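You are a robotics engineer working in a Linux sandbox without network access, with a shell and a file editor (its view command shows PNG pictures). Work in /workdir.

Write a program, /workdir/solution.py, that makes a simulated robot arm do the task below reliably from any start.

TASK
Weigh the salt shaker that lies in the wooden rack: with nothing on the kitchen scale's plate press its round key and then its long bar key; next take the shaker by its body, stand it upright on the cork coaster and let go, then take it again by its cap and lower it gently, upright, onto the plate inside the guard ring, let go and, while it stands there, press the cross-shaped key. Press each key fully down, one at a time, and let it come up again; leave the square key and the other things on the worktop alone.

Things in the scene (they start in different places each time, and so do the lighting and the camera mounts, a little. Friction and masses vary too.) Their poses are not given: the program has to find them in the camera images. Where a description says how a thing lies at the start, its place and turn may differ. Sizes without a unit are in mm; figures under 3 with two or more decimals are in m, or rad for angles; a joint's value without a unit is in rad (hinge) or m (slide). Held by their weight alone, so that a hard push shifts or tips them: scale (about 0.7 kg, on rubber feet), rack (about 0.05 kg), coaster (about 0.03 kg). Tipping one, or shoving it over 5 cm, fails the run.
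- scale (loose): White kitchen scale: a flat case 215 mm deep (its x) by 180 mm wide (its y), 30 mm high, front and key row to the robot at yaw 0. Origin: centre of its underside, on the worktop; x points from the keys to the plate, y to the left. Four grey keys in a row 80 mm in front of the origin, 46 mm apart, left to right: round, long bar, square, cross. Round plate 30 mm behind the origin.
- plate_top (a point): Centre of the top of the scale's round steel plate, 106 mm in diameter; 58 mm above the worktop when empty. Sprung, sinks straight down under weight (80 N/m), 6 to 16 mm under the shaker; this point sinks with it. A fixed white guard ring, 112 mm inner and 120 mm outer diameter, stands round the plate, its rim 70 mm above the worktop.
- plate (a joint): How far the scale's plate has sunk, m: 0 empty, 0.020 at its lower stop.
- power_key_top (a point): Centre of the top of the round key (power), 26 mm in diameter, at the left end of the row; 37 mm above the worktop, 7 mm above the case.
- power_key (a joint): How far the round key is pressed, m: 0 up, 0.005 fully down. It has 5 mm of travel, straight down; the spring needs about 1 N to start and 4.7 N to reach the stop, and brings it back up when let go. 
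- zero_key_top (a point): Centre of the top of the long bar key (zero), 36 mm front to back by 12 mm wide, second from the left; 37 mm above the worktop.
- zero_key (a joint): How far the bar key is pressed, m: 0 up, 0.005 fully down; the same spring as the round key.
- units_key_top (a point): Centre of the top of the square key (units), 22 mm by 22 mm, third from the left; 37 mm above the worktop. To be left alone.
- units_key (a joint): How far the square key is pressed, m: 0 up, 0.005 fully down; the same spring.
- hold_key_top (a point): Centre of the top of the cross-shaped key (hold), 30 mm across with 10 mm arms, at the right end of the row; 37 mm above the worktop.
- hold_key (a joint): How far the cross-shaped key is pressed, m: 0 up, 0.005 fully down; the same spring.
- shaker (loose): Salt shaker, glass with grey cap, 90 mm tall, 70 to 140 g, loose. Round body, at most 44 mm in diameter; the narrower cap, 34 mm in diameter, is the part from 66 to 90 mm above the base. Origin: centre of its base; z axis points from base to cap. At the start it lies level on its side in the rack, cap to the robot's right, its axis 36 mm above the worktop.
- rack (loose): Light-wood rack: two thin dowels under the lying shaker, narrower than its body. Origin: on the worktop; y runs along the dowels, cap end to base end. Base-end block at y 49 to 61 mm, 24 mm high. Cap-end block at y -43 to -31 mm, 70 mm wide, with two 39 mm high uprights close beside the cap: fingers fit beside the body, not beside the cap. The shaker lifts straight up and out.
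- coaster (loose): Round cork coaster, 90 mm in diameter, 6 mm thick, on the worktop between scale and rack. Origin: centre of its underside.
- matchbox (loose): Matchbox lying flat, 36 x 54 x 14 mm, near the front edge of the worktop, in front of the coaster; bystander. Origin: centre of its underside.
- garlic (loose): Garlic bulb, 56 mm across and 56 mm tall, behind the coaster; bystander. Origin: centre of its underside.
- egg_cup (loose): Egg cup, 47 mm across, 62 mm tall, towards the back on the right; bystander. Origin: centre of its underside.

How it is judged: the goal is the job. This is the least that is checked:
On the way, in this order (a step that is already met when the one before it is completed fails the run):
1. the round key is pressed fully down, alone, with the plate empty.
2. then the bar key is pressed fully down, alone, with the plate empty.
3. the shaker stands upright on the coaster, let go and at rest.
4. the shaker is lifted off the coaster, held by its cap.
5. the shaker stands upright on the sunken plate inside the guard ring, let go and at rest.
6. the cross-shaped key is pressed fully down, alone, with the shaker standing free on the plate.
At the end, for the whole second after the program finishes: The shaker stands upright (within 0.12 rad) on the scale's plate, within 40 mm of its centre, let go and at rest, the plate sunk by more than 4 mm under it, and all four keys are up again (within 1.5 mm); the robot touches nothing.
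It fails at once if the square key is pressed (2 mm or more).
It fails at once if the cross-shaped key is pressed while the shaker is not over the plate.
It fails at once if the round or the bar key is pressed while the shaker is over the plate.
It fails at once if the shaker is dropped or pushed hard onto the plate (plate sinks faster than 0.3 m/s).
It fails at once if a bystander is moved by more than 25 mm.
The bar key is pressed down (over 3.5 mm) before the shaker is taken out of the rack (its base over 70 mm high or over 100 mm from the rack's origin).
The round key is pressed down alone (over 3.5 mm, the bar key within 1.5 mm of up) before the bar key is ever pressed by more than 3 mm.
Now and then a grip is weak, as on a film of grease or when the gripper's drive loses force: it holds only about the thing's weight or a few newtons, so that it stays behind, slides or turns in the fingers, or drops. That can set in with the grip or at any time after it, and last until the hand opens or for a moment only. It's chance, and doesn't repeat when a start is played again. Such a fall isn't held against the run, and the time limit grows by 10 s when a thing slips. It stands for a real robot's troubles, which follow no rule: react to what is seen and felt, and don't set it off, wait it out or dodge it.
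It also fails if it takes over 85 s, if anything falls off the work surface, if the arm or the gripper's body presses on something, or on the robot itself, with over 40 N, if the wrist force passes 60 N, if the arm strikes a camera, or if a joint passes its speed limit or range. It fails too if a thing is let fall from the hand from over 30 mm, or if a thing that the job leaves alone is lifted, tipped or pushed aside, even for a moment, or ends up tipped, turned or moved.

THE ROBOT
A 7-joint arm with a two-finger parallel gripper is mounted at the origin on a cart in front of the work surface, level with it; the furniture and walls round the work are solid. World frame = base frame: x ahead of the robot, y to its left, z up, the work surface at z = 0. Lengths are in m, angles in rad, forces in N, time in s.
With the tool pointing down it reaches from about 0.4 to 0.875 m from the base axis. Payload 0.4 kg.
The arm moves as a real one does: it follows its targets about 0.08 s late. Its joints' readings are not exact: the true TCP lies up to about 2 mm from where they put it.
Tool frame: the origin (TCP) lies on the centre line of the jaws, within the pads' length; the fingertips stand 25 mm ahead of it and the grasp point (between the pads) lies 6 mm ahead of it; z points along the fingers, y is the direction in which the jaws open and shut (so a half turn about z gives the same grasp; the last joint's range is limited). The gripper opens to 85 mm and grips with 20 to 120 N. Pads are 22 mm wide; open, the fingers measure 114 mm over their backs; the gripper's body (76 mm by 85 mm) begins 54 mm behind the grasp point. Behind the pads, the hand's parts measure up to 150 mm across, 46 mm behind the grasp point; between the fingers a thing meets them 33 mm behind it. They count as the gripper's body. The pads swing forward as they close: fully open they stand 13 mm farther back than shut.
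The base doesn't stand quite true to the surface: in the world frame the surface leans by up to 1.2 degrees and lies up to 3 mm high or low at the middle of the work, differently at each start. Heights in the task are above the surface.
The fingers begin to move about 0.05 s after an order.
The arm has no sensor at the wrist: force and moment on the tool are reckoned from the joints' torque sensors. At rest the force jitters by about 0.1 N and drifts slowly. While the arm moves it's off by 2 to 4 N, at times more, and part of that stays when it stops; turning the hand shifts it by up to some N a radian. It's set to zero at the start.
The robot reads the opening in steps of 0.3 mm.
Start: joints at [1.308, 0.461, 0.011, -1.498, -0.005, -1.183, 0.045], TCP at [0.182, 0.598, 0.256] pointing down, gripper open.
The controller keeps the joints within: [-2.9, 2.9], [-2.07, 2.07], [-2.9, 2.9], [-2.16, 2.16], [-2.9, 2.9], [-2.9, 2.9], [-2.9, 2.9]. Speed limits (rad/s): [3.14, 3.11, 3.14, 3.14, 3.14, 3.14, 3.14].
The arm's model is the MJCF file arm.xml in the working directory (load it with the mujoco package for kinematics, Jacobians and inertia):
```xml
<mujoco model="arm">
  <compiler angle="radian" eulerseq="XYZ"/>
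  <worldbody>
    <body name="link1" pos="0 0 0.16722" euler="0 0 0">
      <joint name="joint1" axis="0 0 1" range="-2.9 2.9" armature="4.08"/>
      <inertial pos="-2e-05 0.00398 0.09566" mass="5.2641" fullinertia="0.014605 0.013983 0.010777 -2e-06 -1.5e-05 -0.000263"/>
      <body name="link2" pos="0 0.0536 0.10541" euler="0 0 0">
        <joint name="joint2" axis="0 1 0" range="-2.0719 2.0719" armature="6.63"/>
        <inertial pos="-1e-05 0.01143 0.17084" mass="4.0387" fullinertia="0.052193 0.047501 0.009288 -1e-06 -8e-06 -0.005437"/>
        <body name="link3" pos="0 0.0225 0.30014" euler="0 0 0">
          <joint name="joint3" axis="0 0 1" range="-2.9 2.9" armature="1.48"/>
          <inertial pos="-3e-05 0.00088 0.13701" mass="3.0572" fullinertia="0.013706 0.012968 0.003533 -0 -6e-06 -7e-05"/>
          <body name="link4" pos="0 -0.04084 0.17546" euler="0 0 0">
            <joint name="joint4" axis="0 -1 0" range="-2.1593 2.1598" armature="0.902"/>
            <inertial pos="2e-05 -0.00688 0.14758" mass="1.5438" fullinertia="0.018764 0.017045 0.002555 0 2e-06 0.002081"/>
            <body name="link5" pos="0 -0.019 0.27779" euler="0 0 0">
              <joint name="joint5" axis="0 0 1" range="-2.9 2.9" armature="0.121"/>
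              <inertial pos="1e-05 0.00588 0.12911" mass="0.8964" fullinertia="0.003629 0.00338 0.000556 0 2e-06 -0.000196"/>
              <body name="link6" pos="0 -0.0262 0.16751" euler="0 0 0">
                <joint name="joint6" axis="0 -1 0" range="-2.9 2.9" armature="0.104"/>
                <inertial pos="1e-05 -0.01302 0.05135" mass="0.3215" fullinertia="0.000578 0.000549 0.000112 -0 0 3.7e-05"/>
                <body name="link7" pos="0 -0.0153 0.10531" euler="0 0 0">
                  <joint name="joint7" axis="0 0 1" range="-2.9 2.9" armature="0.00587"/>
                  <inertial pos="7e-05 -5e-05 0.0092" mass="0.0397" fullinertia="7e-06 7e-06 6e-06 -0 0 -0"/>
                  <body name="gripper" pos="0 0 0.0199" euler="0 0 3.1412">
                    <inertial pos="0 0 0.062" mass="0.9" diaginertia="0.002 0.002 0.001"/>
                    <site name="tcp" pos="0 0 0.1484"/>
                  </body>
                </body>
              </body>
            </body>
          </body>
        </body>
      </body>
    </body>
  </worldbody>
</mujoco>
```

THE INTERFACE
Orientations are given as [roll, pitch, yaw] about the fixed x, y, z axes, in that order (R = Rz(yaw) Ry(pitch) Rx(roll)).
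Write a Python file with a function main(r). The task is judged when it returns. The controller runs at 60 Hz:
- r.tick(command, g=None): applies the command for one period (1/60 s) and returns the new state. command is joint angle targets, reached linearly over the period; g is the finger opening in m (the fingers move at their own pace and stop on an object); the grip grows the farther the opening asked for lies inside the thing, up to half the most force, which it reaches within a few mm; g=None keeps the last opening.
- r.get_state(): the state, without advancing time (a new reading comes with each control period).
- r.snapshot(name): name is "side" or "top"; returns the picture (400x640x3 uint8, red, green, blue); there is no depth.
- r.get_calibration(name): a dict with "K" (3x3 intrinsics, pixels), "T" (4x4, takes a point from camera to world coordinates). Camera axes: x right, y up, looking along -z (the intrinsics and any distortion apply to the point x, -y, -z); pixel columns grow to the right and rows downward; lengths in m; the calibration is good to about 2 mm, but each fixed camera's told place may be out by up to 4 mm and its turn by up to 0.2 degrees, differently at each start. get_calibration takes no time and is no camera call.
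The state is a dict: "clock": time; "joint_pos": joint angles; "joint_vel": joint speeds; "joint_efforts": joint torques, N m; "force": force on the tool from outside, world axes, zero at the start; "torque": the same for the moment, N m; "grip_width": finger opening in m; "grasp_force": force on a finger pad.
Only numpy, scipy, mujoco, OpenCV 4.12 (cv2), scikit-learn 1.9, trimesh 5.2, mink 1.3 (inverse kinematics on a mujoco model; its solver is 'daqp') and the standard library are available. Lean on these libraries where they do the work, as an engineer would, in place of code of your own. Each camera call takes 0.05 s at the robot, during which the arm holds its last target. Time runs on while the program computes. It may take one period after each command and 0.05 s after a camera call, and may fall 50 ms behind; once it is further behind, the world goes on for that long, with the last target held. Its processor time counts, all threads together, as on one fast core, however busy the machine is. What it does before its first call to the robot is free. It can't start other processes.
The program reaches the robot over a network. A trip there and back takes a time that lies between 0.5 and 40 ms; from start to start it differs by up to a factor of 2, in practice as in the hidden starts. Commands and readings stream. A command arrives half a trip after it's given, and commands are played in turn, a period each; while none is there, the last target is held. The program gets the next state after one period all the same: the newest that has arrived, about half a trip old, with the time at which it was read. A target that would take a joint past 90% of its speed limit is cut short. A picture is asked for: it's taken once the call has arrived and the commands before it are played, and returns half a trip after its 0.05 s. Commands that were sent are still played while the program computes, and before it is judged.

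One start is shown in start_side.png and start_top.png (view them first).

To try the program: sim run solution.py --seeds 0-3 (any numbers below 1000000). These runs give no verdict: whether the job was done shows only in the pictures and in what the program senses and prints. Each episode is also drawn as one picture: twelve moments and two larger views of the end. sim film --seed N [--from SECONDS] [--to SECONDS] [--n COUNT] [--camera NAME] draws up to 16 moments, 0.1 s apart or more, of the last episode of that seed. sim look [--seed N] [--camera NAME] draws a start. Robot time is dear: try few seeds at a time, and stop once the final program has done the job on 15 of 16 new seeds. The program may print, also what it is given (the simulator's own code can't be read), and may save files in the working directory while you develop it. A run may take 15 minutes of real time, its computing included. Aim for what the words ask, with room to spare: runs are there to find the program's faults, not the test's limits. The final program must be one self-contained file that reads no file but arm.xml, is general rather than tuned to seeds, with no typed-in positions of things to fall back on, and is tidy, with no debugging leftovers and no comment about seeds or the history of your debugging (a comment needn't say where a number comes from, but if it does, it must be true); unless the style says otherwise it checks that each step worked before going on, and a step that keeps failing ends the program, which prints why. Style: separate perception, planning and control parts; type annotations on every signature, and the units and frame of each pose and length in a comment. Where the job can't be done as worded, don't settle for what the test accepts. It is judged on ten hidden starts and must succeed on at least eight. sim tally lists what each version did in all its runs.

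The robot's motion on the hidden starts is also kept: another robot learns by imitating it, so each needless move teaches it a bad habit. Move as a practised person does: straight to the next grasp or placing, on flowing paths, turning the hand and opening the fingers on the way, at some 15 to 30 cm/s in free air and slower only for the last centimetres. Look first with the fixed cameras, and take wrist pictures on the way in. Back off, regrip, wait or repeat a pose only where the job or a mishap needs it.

View /workdir/start_side.png

View /workdir/start_top.png

```bash
cd /workdir; ls -la; sim --help; nproc; python -V; cat arm.xml | head -5
```

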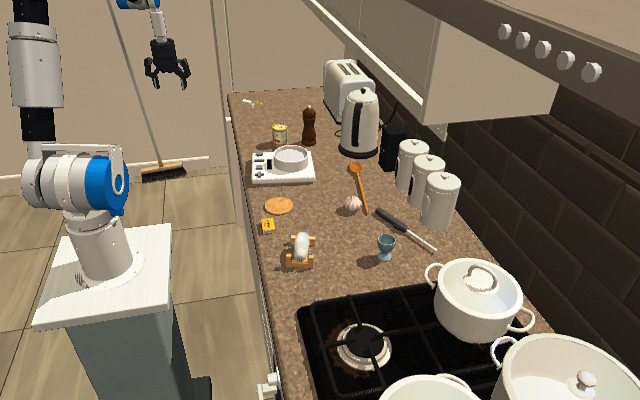

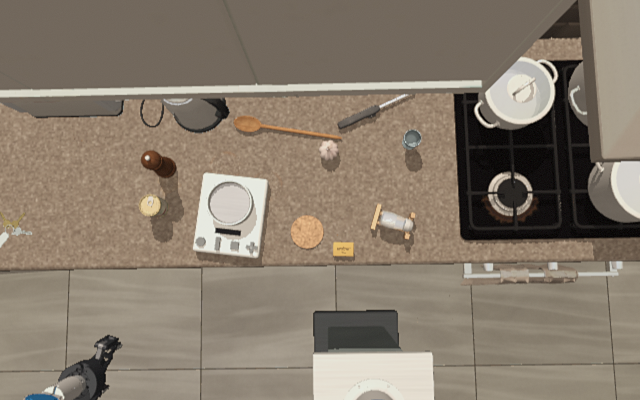

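```text
total 740
drwxr-xr-x  3 agent agent   4096 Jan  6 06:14 .
drwxr-xr-x 23 root  root    4096 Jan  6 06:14 ..
-rw-r--r--  1 agent agent   2398 Jan  1  1970 arm.xml
drwxr-xr-x  2 agent agent   4096 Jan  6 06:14 pics
-rw-r--r--  1 agent agent 409931 Jan  1  1970 start_side.png
-rw-r--r--  1 agent agent 327369 Jan  1  1970 start_top.png
usage: sim [-h] {run,look,film,tally} ...

positional arguments:
  {run,look,film,tally}

options:
  -h, --help            show this help message and exit
4
Python 3.13.15
<mujoco model="arm">
  <compiler angle="radian" eulerseq="XYZ"/>
  <worldbody>
    <body name="link1" pos="0 0 0.16722" euler="0 0 0">
      <joint name="joint1" axis="0 0 1" range="-2.9 2.9" armature="4.08"/>
```

```bash
cd /workdir; for c in run look film tally; do sim $c --help; done; ls pics; sim tally; python -c "import matplotlib; print(matplotlib.__version__)"; pip list 2>/dev/null
```

```bash
cd /workdir; mkdir -p dev; python -c "
import cv2
t=cv2.imread('start_top.png');s=cv2.imread('start_side.png')
cv2.imwrite('dev/a.png',cv2.resize(t[120:280,170:450],None,fx=5,fy=5,interpolation=cv2.INTER_CUBIC))
cv2.imwrite('dev/b.png',cv2.resize(s[120:290,220:420],None,fx=6,fy=6,interpolation=cv2.INTER_CUBIC))
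"
```

```text
usage: sim run [-h] [--seeds SEEDS] [--film] program

positional arguments:
  program

options:
  -h, --help     show this help message and exit
  --seeds SEEDS
  --film
usage: sim look [-h] [--seed SEED] [--camera CAMERA]

options:
  -h, --help       show this help message and exit
  --seed SEED
  --camera CAMERA
usage: sim film [-h] [--seed SEED] [--from START] [--to STOP] [--n N]
                [--camera CAMERA]

options:
  -h, --help       show this help message and exit
  --seed SEED
  --from START
  --to STOP
  --n N
  --camera CAMERA
usage: sim tally [-h] [program]

positional arguments:
  program

options:
  -h, --help  show this help message and exit
no runs yet
Traceback (most recent call last):
  File "<string>", line 1, in <module>
    import matplotlib; print(matplotlib.__version__)
    ^^^^^^^^^^^^^^^^^
ModuleNotFoundError: No module named 'matplotlib'
```

View /workdir/dev/a.png

View /workdir/dev/b.png

```bash
cd /workdir; time sim look --seed 1; ls -la pics
```

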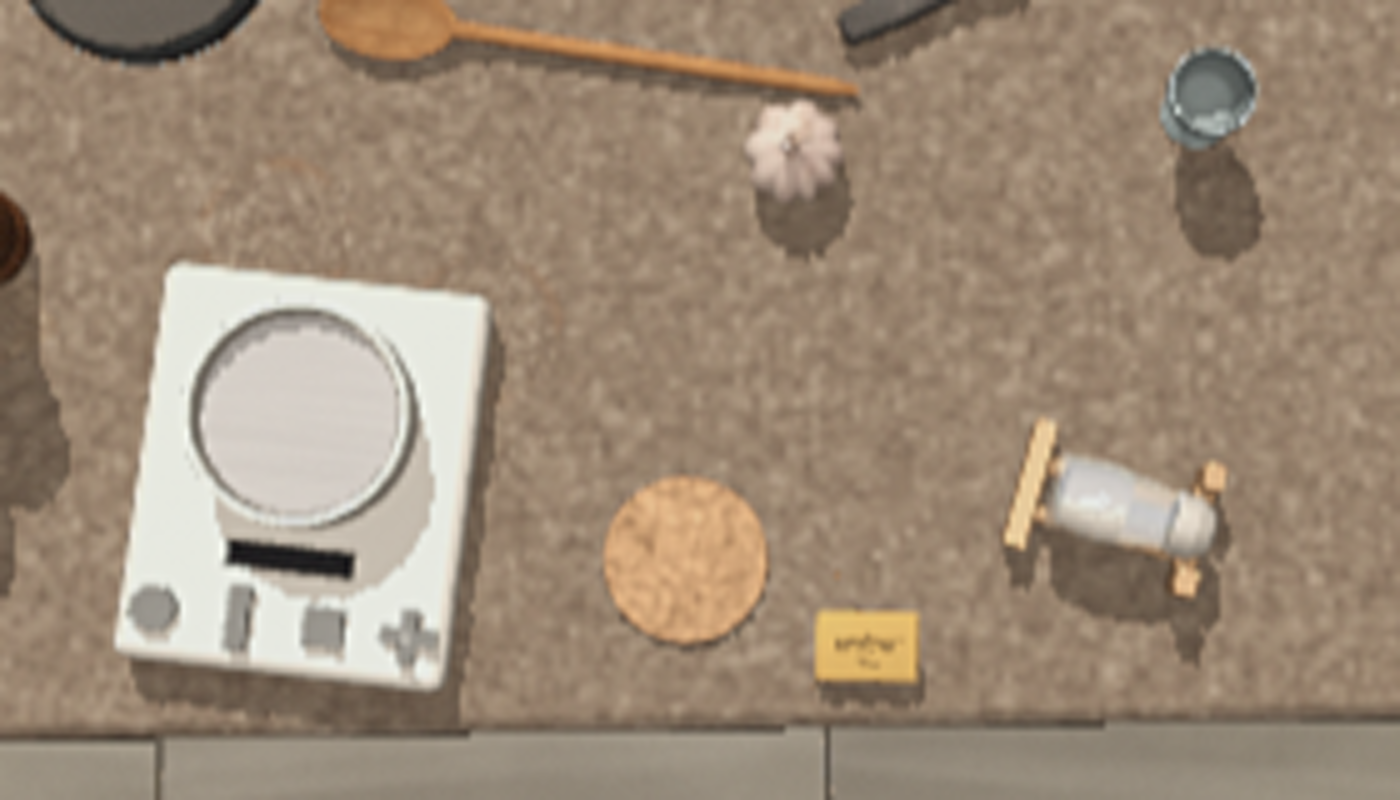

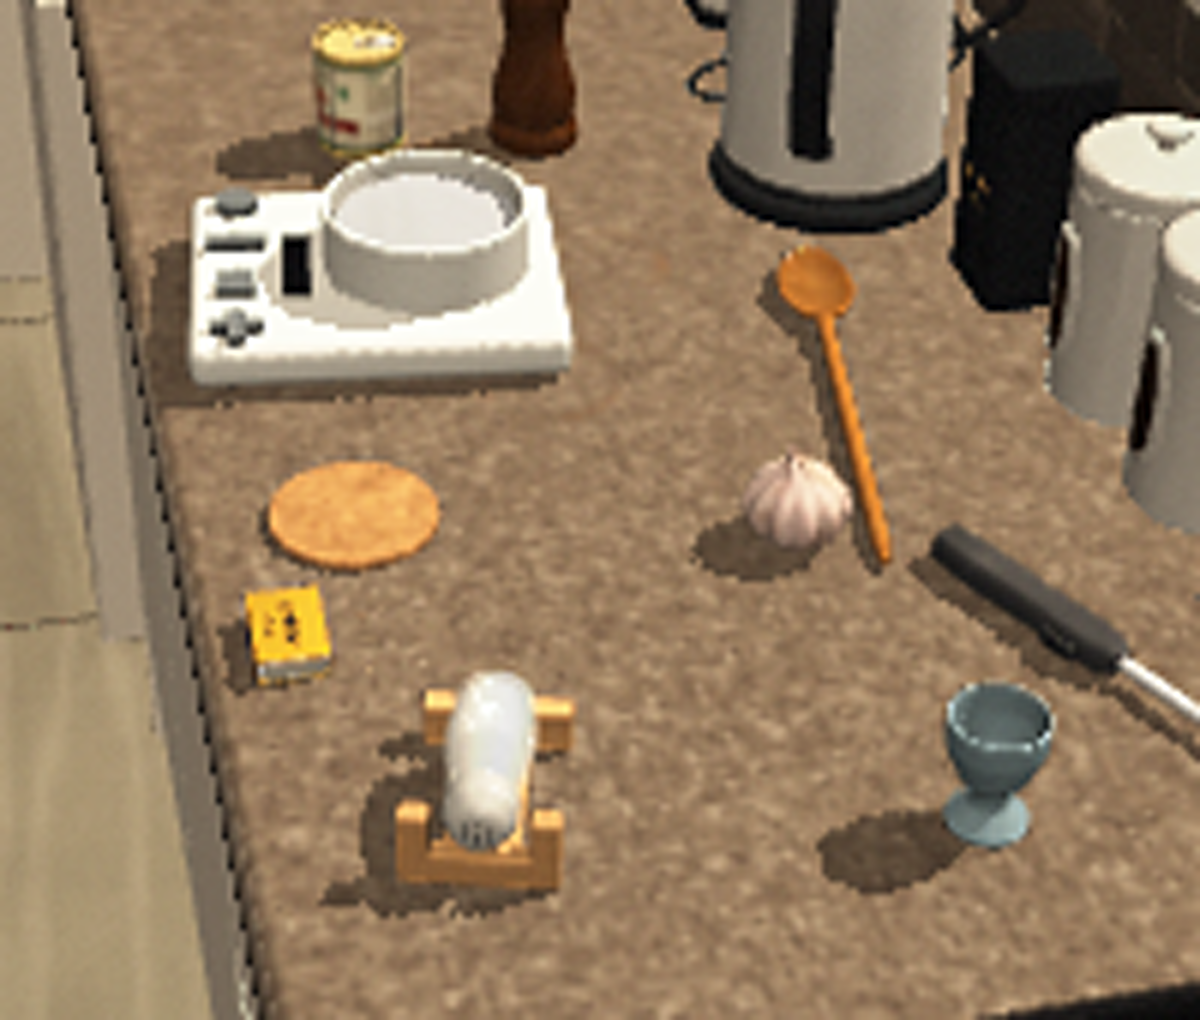

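```text
picture: /workdir/pics/look_1.png
total 416
drwxr-xr-x 2 agent agent   4096 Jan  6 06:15 .
drwxr-xr-x 4 agent agent   4096 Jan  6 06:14 ..
-rw-r--r-- 1 agent agent 415417 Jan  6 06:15 look_1.png

real	0m14.168s
user	0m0.062s
sys	0m0.019s
```

```bash
cd /workdir; mkdir -p dev/cap; cat > dev/capture.py <<'E'
import numpy as np, os, time
def main(r):
    s=r.get_state()
    d={}
    for n in ("top","side"):
        d[n]=r.snapshot(n); c=r.get_calibration(n)
        d[n+"_K"]=np.array(c["K"]); d[n+"_T"]=np.array(c["T"])
    print(c.keys(), s)
    d["top2"]=r.snapshot("top")
    k=len(os.listdir("dev/cap"))
    name="dev/cap/%d.npz"%int(time.time()*1000)
    np.savez(name,**d); print(name, d["top_T"].round(3), d["side_T"].round(3), d["top_K"], d["side_K"])
E
time sim run dev/capture.py --seeds 0-11 | cut -c1-600 | head -90; ls dev/cap pics
```

View /workdir/pics/look_1.png

```text
seed 0: ran (1.48 s)
  peaks (forces smoothed over 0.04 s; joint_speed as a share of its limit): {'wrist_N': 0.07, 'joint_speed': 0.0}
  printed:
    dict_keys(['K', 'T']) {'clock': 0.0, 'joint_pos': array([ 1.30819678,  0.46118597,  0.0115971 , -1.49909239, -0.00541191,
           -1.18280478,  0.0450094 ]), 'joint_vel': array([-0.00111146, -0.00052984, -0.00074144, -0.00041435,  0.00020651,
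            0.00237411, -0.00010592]), 'joint_efforts': array([-5.02492104e-02, -2.72769750e+01, -1.10524876e+00,  1.33196416e+01,
           -4.25902456e-01, -1.83458091e-02,  8.39222214e-03]), 'force': array([0., 0., 0.]), 'torque': array([-0.00235467, -0.00152309, -0.0035418 ]), 'grasp_force': 0.0, 'grip_width': 0.085484}
    dev/cap/1799216134642.npz [[ 0.004  0.993 -0.12   0.439]
     [-1.     0.003 -0.009  0.124]
     [-0.009  0.12   0.993  1.373]
     [ 0.     0.     0.     1.   ]] [[ 0.957  0.182 -0.227  0.283]
     [-0.29   0.536 -0.793 -0.928]
     [-0.022  0.825  0.565  0.81 ]
     [ 0.     0.     0.     1.   ]] [[509.54493012   0.         317.54873632]
     [  0.         509.54493012 195.07115808]
     [  0.           0.           1.        ]] [[442.32547857   0.         315.54763815]
     [  0.         442.32547857 199.70327052]
     [  0.           0.           1.        ]]
seed 1: ran (1.47 s)
  peaks (forces smoothed over 0.04 s; joint_speed as a share of its limit): {'wrist_N': 0.02, 'joint_speed': 0.0}
  printed:
    dict_keys(['K', 'T']) {'clock': 0.0, 'joint_pos': array([ 1.30821662,  0.46117679,  0.01159831, -1.49913883, -0.0054053 ,
           -1.18280242,  0.04499768]), 'joint_vel': array([-9.20962255e-04,  2.11784983e-05,  1.41558145e-03,  6.83454906e-04,
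            6.99636613e-04,  1.51621224e-03,  5.00601411e-04]), 'joint_efforts': array([-4.73670984e-01, -3.35346124e+01, -1.21889858e+00,  1.04729372e+01,
           -4.41269748e-01,  1.58621200e-02,  8.24789035e-03]), 'force': array([0., 0., 0.]), 'torque': array([ 0.00349508, -0.00799659,  0.00236587]), 'grasp_force': 0.0, 'grip_width': 0.085484}
    dev/cap/1799216131345.npz [[-0.019  0.997 -0.079  0.464]
     [-1.    -0.019  0.009  0.129]
     [ 0.008  0.079  0.997  1.369]
     [ 0.     0.     0.     1.   ]] [[ 0.962  0.183 -0.203  0.314]
     [-0.273  0.576 -0.77  -0.912]
     [-0.024  0.796  0.604  0.847]
     [ 0.     0.     0.     1.   ]] [[509.54493012   0.         317.54873632]
     [  0.         509.54493012 195.07115808]
     [  0.           0.           1.        ]] [[442.32547857   0.         315.54763815]
     [  0.         442.32547857 199.70327052]
     [  0.           0.           1.        ]]
seed 2: ran (1.48 s)
  peaks (forces smoothed over 0.04 s; joint_speed as a share of its limit): {'wrist_N': 0.07, 'joint_speed': 0.0}
  printed:
    dict_keys(['K', 'T']) {'clock': 0.0, 'joint_pos': array([ 1.30820699,  0.46119086,  0.01159033, -1.49909067, -0.00541794,
           -1.18278161,  0.04500138]), 'joint_vel': array([ 0.00070082,  0.00030209,  0.00069877, -0.00106216,  0.00053025,
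            0.00056154,  0.00021162]), 'joint_efforts': array([ 5.23132251e-02, -3.42154099e+01, -1.08605553e+00,  1.32884750e+01,
           -4.17700109e-01, -2.16663178e-02, -1.46058024e-03]), 'force': array([0., 0., 0.]), 'torque': array([ 0.00088022,  0.00459219, -0.00250108]), 'grasp_force': 0.0, 'grip_width': 0.085484}
    dev/cap/1799216134102.npz [[-0.029  0.992 -0.119  0.421]
     [-0.999 -0.031 -0.016  0.102]
     [-0.02   0.119  0.993  1.393]
     [ 0.     0.     0.     1.   ]] [[ 0.961  0.167 -0.222  0.301]
     [-0.277  0.531 -0.801 -0.931]
     [-0.016  0.831  0.557  0.82 ]
     [ 0.     0.     0.     1.   ]] [[509.54493012   0.         317.54873632]
     [  0.         509.54493012 195.07115808]
     [  0.           0.           1.        ]] [[442.32547857   0.         315.54763815]
     [  0.         442.32547857 199.70327052]
     [  0.           0.           1.        ]]
seed 3: ran (1.48 s)
  peaks (forces smoothed over 0.04 s; joint_speed as a share of its limit): {'wrist_N': 0.07, 'joint_speed': 0.0}
  printed:
    dict_keys(['K', 'T']) {'clock': 0.0, 'joint_pos': array([ 1.30818525,  0.46119032,  0.01156648, -1.49909379, -0.00540939,
           -1.18279255,  0.04500349]), 'joint_vel': array([ 0.0001904 ,  0.00062632, -0.00019089, -0.00053007, -0.00034564,
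           -0.00035285,  0.0001683 ]), 'joint_efforts': array([ 5.28207786e-01, -2.72686460e+01, -8.57166015e-01,  1.33100177e+01,
           -3.89248327e-01, -9.72084204e-03,  1.01488499e-02]), 'force': array([0., 0., 0.]), 'torque': array([-0.00232613, -0.00323374, -0.00494495]), 'grasp_force': 0.0, 'grip_width': 0.085484}
    dev/cap/1799216133456.npz [[-0.012  0.992 -0.123  0.413]
     [-1.    -0.014 -0.009  0.113]
     [-0.011  0.123  0.992  1.384]
     [ 0.     0.     0.     1.   ]] [[ 0.963  0.12  -0.242  0.266]
     [-0.268  0.559 -0.785 -0.928]
     [ 0.041  0.82   0.57   0.818]
     [ 0.     0.     0.     1.   ]] [[509.54493012   0.         317.54873632]
     [  0.         509.54493012 195.07115808]
     [  0.           0.           1.        ]] [[442.32547857   0.         315.54763815]
     [  0.         442.32547857 199.70327052]
     [  0.           0.           1.        ]]
seed 4: ran (1.48 s)
  peaks (forces smoothed over 0.04 s; joint_speed as a share of its limit): {'wrist_N': 0.02, 'joint_speed': 0.0}
  printed:
    dict_keys(['K', 'T']) {'clock': 0.0, 'joint_pos': array([ 1.30821349,  0.46117916,  0.01159492, -1.49913065, -0.00540606,
           -1.18280679,  0.04499033]), 'joint_vel': array([-3.94485278e-04, -5.20056840e-04, -5.19264593e-04, -1.18417044e-04,
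            7.23363629e-04,  4.69342442e-05,  4.23451374e-06]), 'joint_efforts': array([-3.34849200e-01, -2.68184363e+01, -1.16479373e+00,  1.04717026e+01,
           -4.42812894e-01,  2.70129331e-02, -3.66808040e-03]), 'force': array([0., 0., 0.]), 'torque': array([ 0.00918484, -0.00659694,  0.00986347]), 'grasp_force': 0.0, 'grip_width': 0.085484}
    dev/cap/1799216149406.npz [[-0.031  0.993 -0.111  0.459]
     [-0.999 -0.03   0.013  0.131]
     [ 0.009  0.111  0.994  1.369]
     [ 0.     0.     0.     1.   ]] [[ 0.961  0.156 -0.227  0.299]
     [-0.276  0.568 -0.775 -0.908]
     [ 0.008  0.808  0.589  0.852]
     [ 0.     0.     0.     1.   ]] [[509.54493012   0.         317.54873632]
     [  0.         509.54493012 195.07115808]
     [  0.           0.           1.        ]] [[442.32547857   0.         315.54763815]
     [  0.         442.32547857 199.70327052]
     [  0.           0.           1.        ]]
dev/cap:
1799216131345.npz
1799216133456.npz
1799216134102.npz
1799216134642.npz
1799216149406.npz
1799216150558.npz
1799216151530.npz
1799216152961.npz
1799216164459.npz
1799216164601.npz
1799216165621.npz
1799216167234.npz

pics:
look_1.png

real	0m47.511s
user	0m0.063s
sys	0m0.034s
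```

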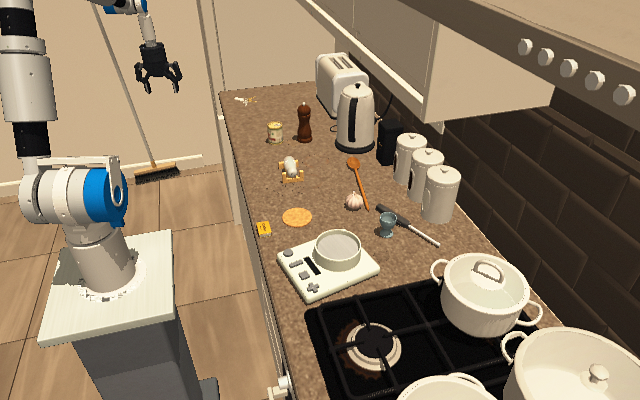

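```bash
cd /workdir; cat > dev/common.py <<'E'
import numpy as np, cv2, glob
def load():
    return [dict(np.load(f)) for f in sorted(glob.glob('/workdir/dev/cap/*.npz'))]
def proj(K,T,P):
    p=(P-T[:3,3])@T[:3,:3]
    return np.stack([K[0,0]*p[...,0]/-p[...,2]+K[0,2],K[1,1]*-p[...,1]/-p[...,2]+K[1,2]],-1)
def rect(d,n,z,x0,x1,y0,y1,res,interp=cv2.INTER_CUBIC):
    xs=np.arange(x1,x0,-res); ys=np.arange(y1,y0,-res)
    X,Y=np.meshgrid(xs,ys,indexing='ij')
    uv=proj(d[n+'_K'],d[n+'_T'],np.stack([X,Y,X*0+z],-1)).astype(np.float32)
    return cv2.remap(d[n],uv[...,0],uv[...,1],interp)
def save(f,im): cv2.imwrite('/workdir/dev/'+f,im[...,::-1])
def grid(ims,c):
    while len(ims)%c: ims.append(ims[0]*0)
    return np.vstack([np.hstack(ims[i:i+c]) for i in range(0,len(ims),c)])
E
cd dev; python -c "
from common import *
D=load()
ims=[]
for d in D:
    im=rect(d,'top',0.02,0.3,0.9,-0.5,0.6,0.002)
    for x in np.arange(0.4,0.9,0.1): 
        for y in np.arange(-0.4,0.6,0.1): cv2.circle(im,(int((0.6-y)/0.002),int((0.9-x)/0.002)),2 if abs(y)>0.01 else 3,(0,0,255),-1)
    ims.append(im)
save('a.png',grid(ims,3))
save('b.png',grid([cv2.resize(d['side'][80:330,190:470],None,fx=1.6,fy=1.6) for d in D],4))
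print(np.abs(D[0]['top'].astype(int)-D[0]['top2']).std())
"
```

View /workdir/dev/a.png

View /workdir/dev/b.png

```text
0.9329286329007703
```

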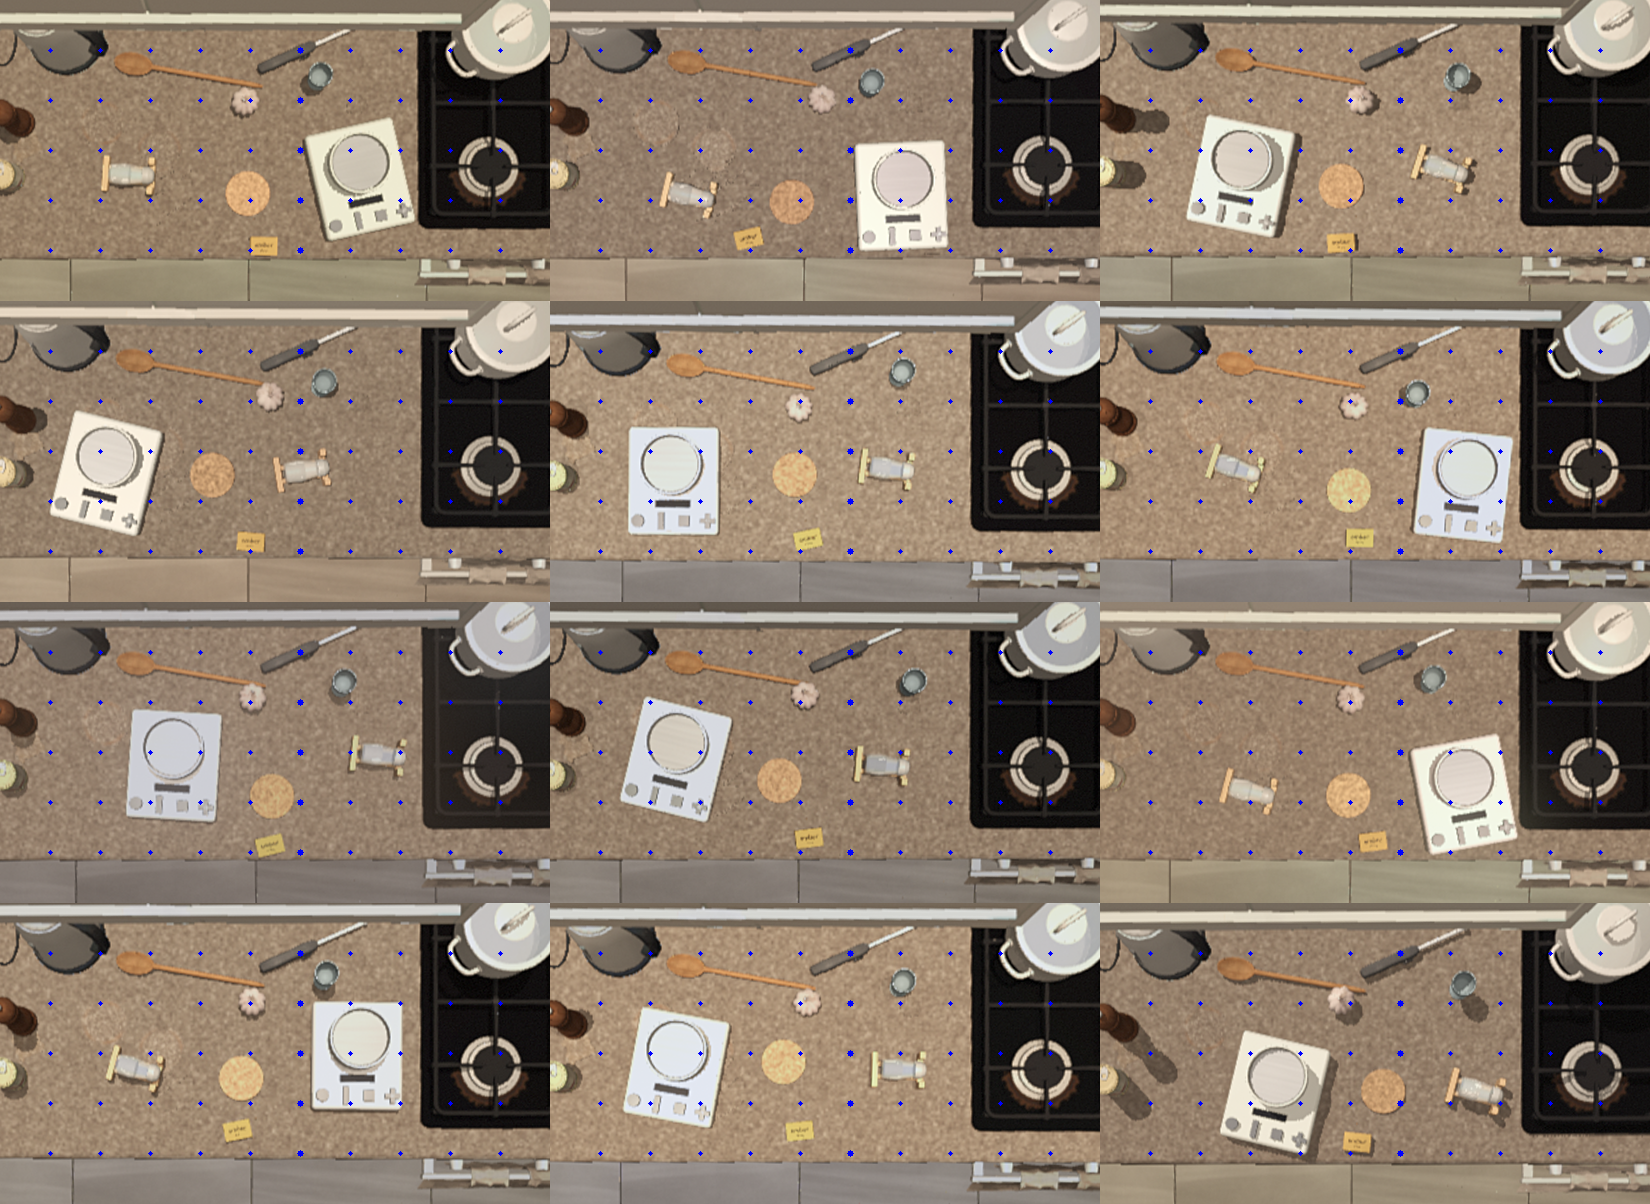

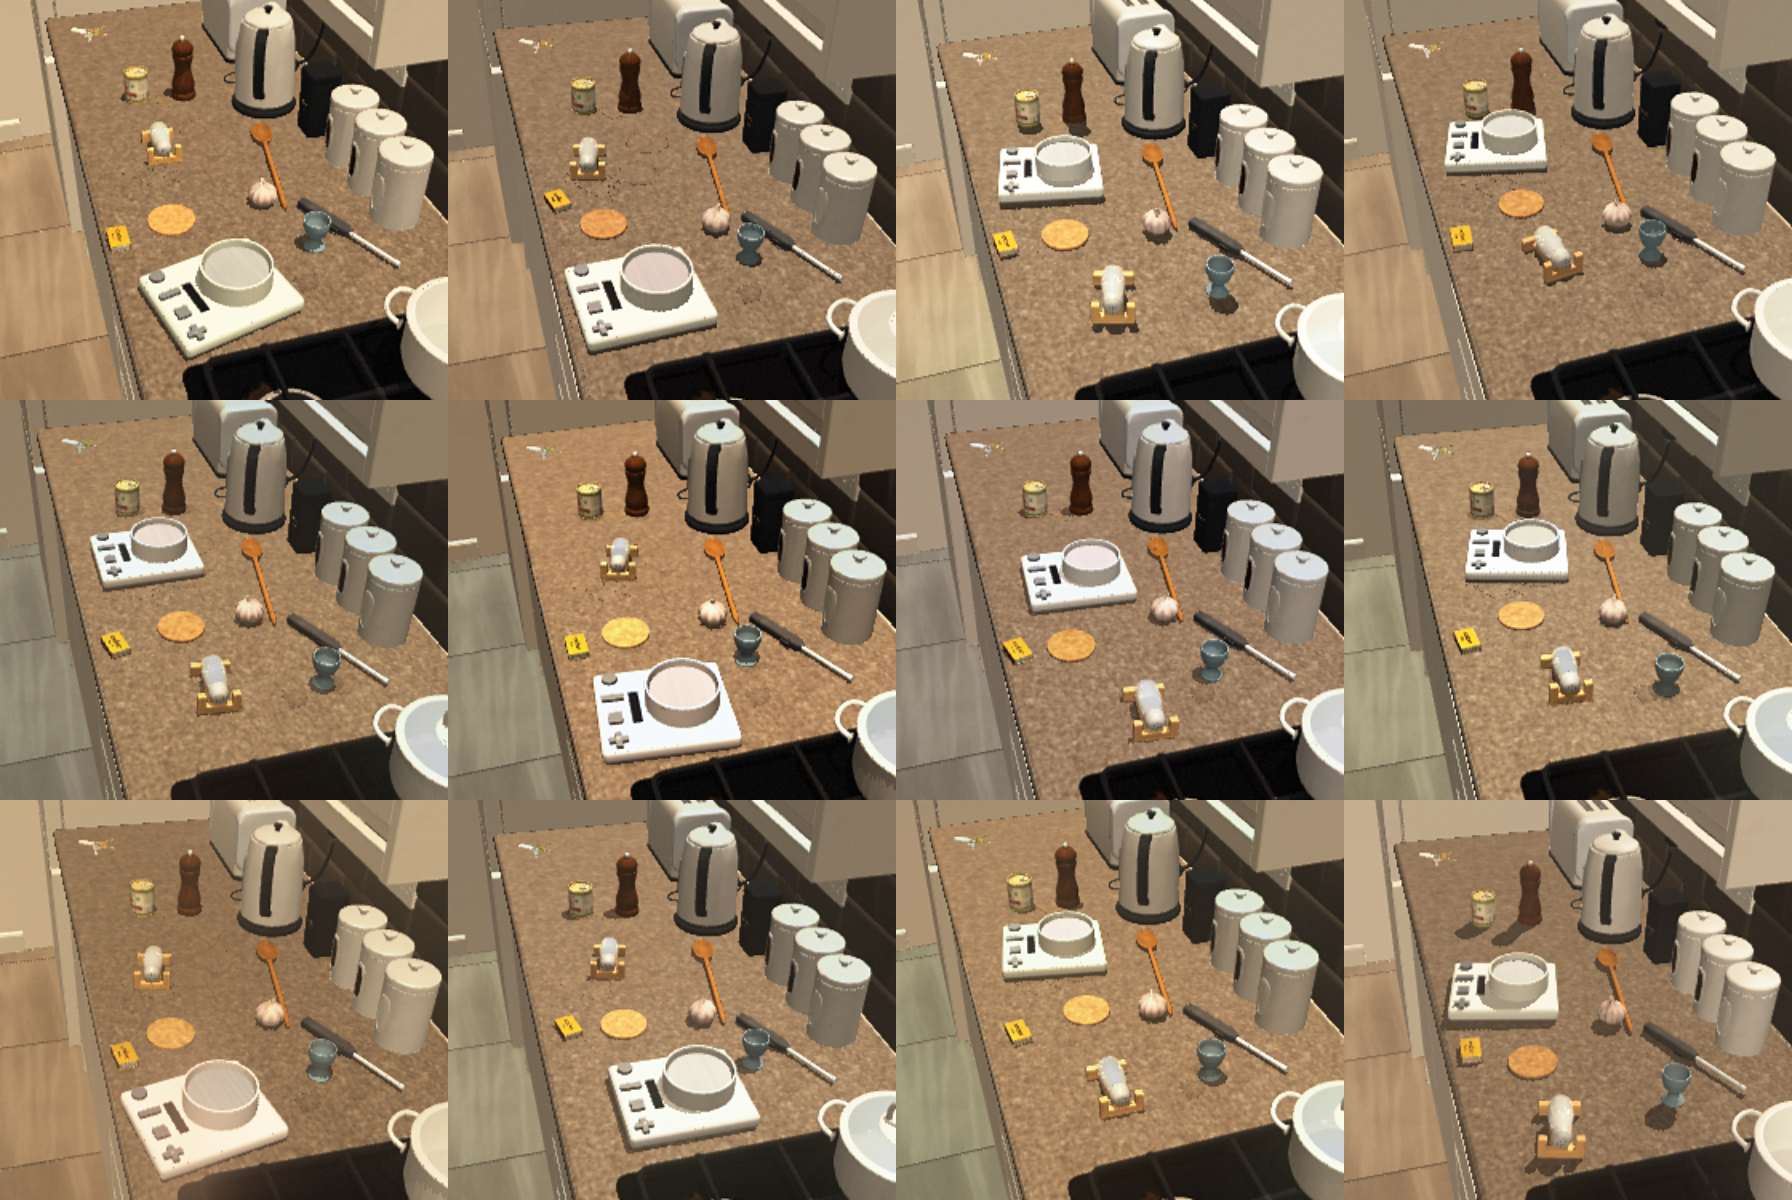

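```bash
cd /workdir/dev; python -c "
from common import *
D=load()
c=[(130,173),(690-550,195),(1445-1100,168),(303,470-301),(888-550,468-301),(1236-1100,468-301),(380,755-602),(883-550,765-602),(1250-1100,792-602),(136,1070-903),(900-550,1070-903),(1477-1100,1092-903)]
ims=[];s=[]
for d,(u,v) in zip(D,c):
    x=0.9-v*.002;y=0.6-u*.002
    ims.append(rect(d,'top',0.03,x-.06,x+.0599,y-.08,y+.0799,0.0004))
    uv=proj(d['side_K'],d['side_T'],np.array([x,y,0.025])).astype(int)
    s.append(cv2.resize(d['side'][uv[1]-25:uv[1]+25,uv[0]-25:uv[0]+25],None,fx=6,fy=6,interpolation=cv2.INTER_NEAREST))
save('a.png',np.vstack([grid(ims,4),cv2.resize(grid(s,6),(1600,533))]))
"
```

View /workdir/dev/a.png

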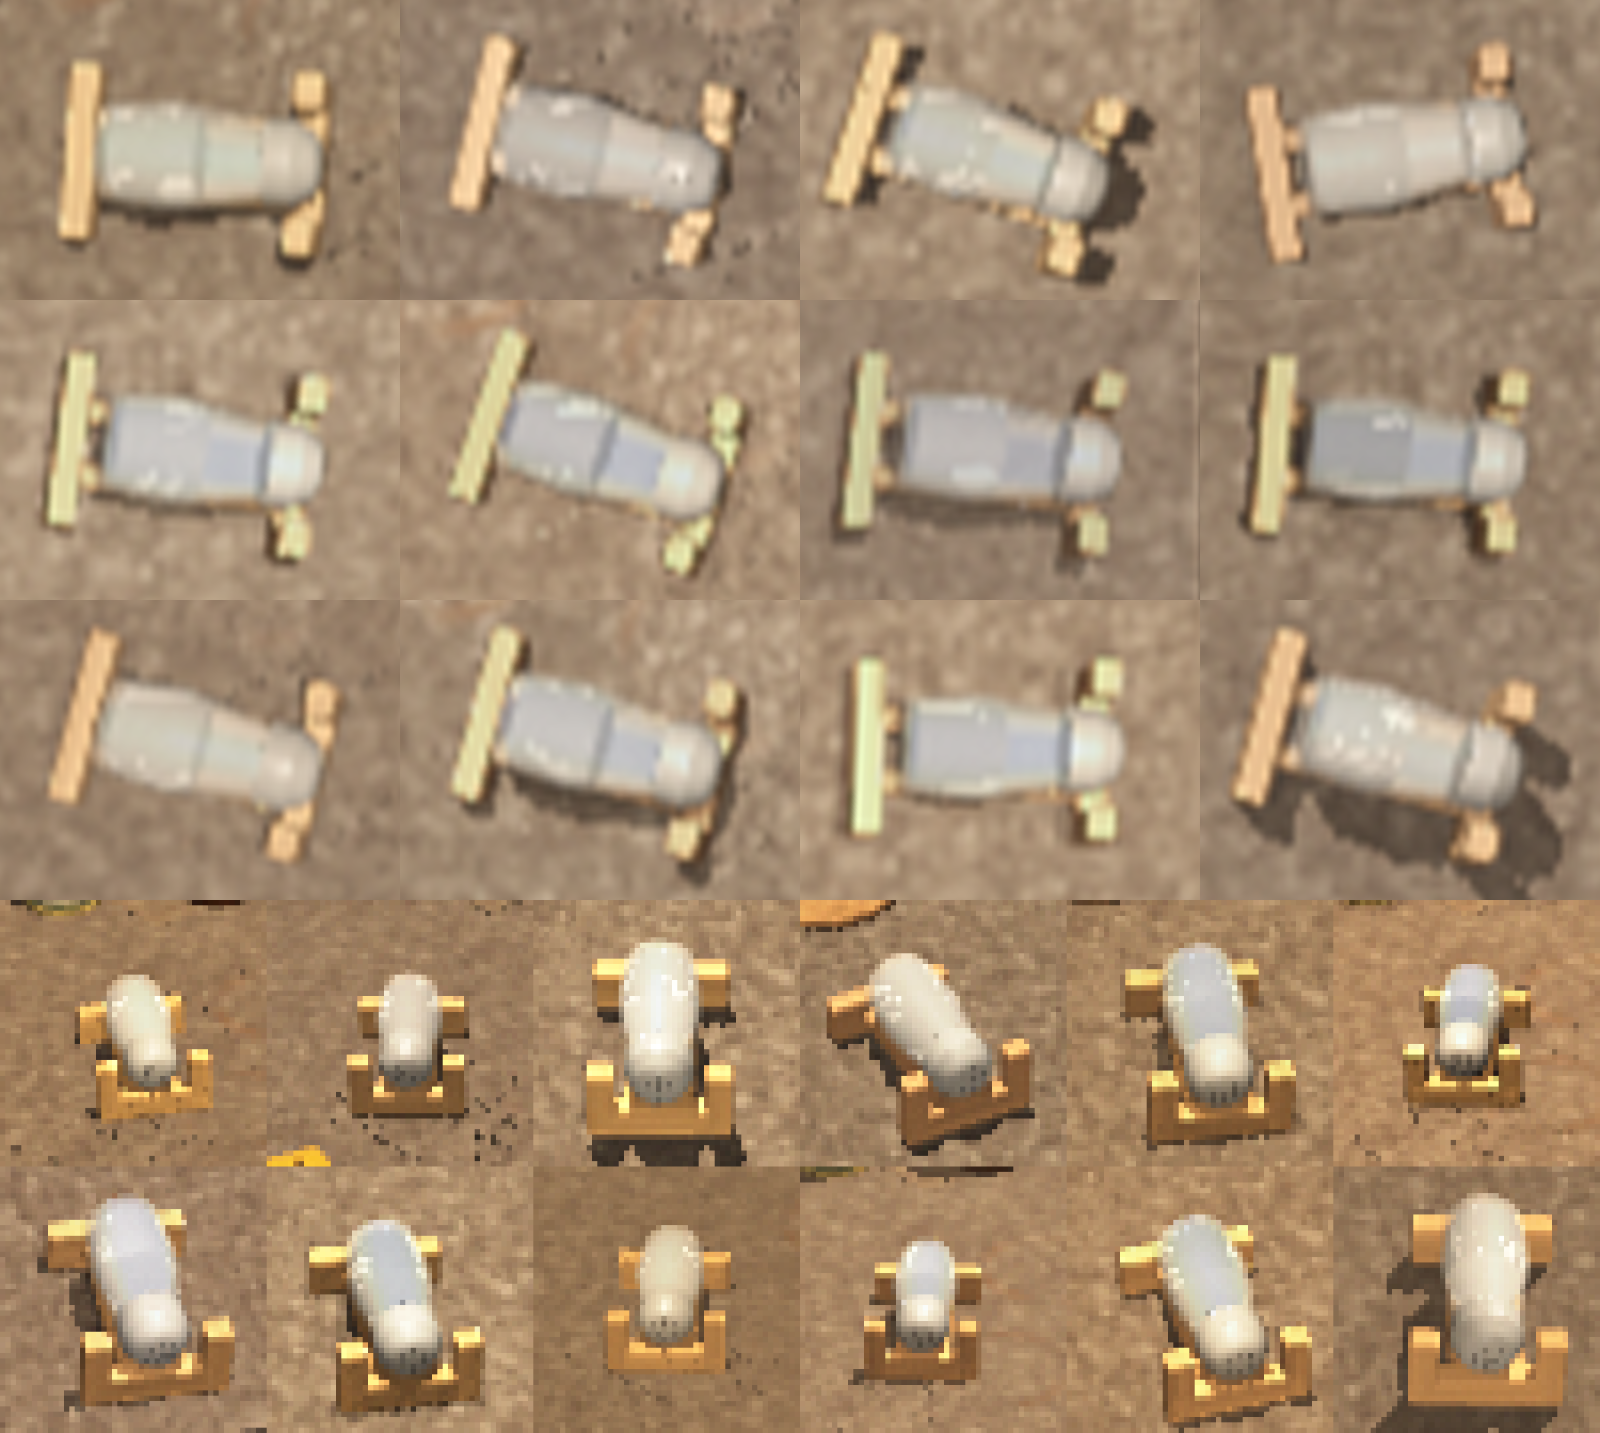

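```bash
cd /workdir/dev; python -c "
from common import *
D=load()
ims=[]
for d in D[:12:2]+[D[1],D[11]]:
  row=[]
  for n in ('top','side'):
    im=rect(d,n,0.02,0.38,0.72,-0.25,0.5,0.002,cv2.INTER_LINEAR).astype(np.float32)
    m=np.median(im.reshape(-1,3),0)
    L=np.log((im+8)/(m+8))
    print(n,m,np.percentile(L[...,2],97))
    row+= [np.clip(128+200*L.mean(-1),0,255),np.clip(128+400*(L[...,2]-L[...,0]),0,255)]
  ims+=row
cv2.imwrite('a.png',grid(ims,4).astype(np.uint8))
"
```

View /workdir/dev/a.png

```text
top [153. 130. 104.] 0.6659962
side [160. 126.  90.] 0.87886435
top [166. 143. 118.] 0.63177824
side [172. 141. 106.] 0.82448316
top [174. 150. 124.] 0.6184563
side [166. 133.  97.] 0.8833739
top [152. 131. 112.] 0.610671
side [160. 129.  99.] 0.87234855
top [155. 131. 108.] 0.7186805
side [152. 119.  85.] 0.88350093
top [173. 147. 120.] 0.6613985
side [174. 138.  99.] 0.8365595
top [149. 128. 108.] 0.7186805
side [157. 126.  94.] 0.8803587
top [149. 128. 106.] 0.67097336
side [150. 121.  90.] 0.85745025
```

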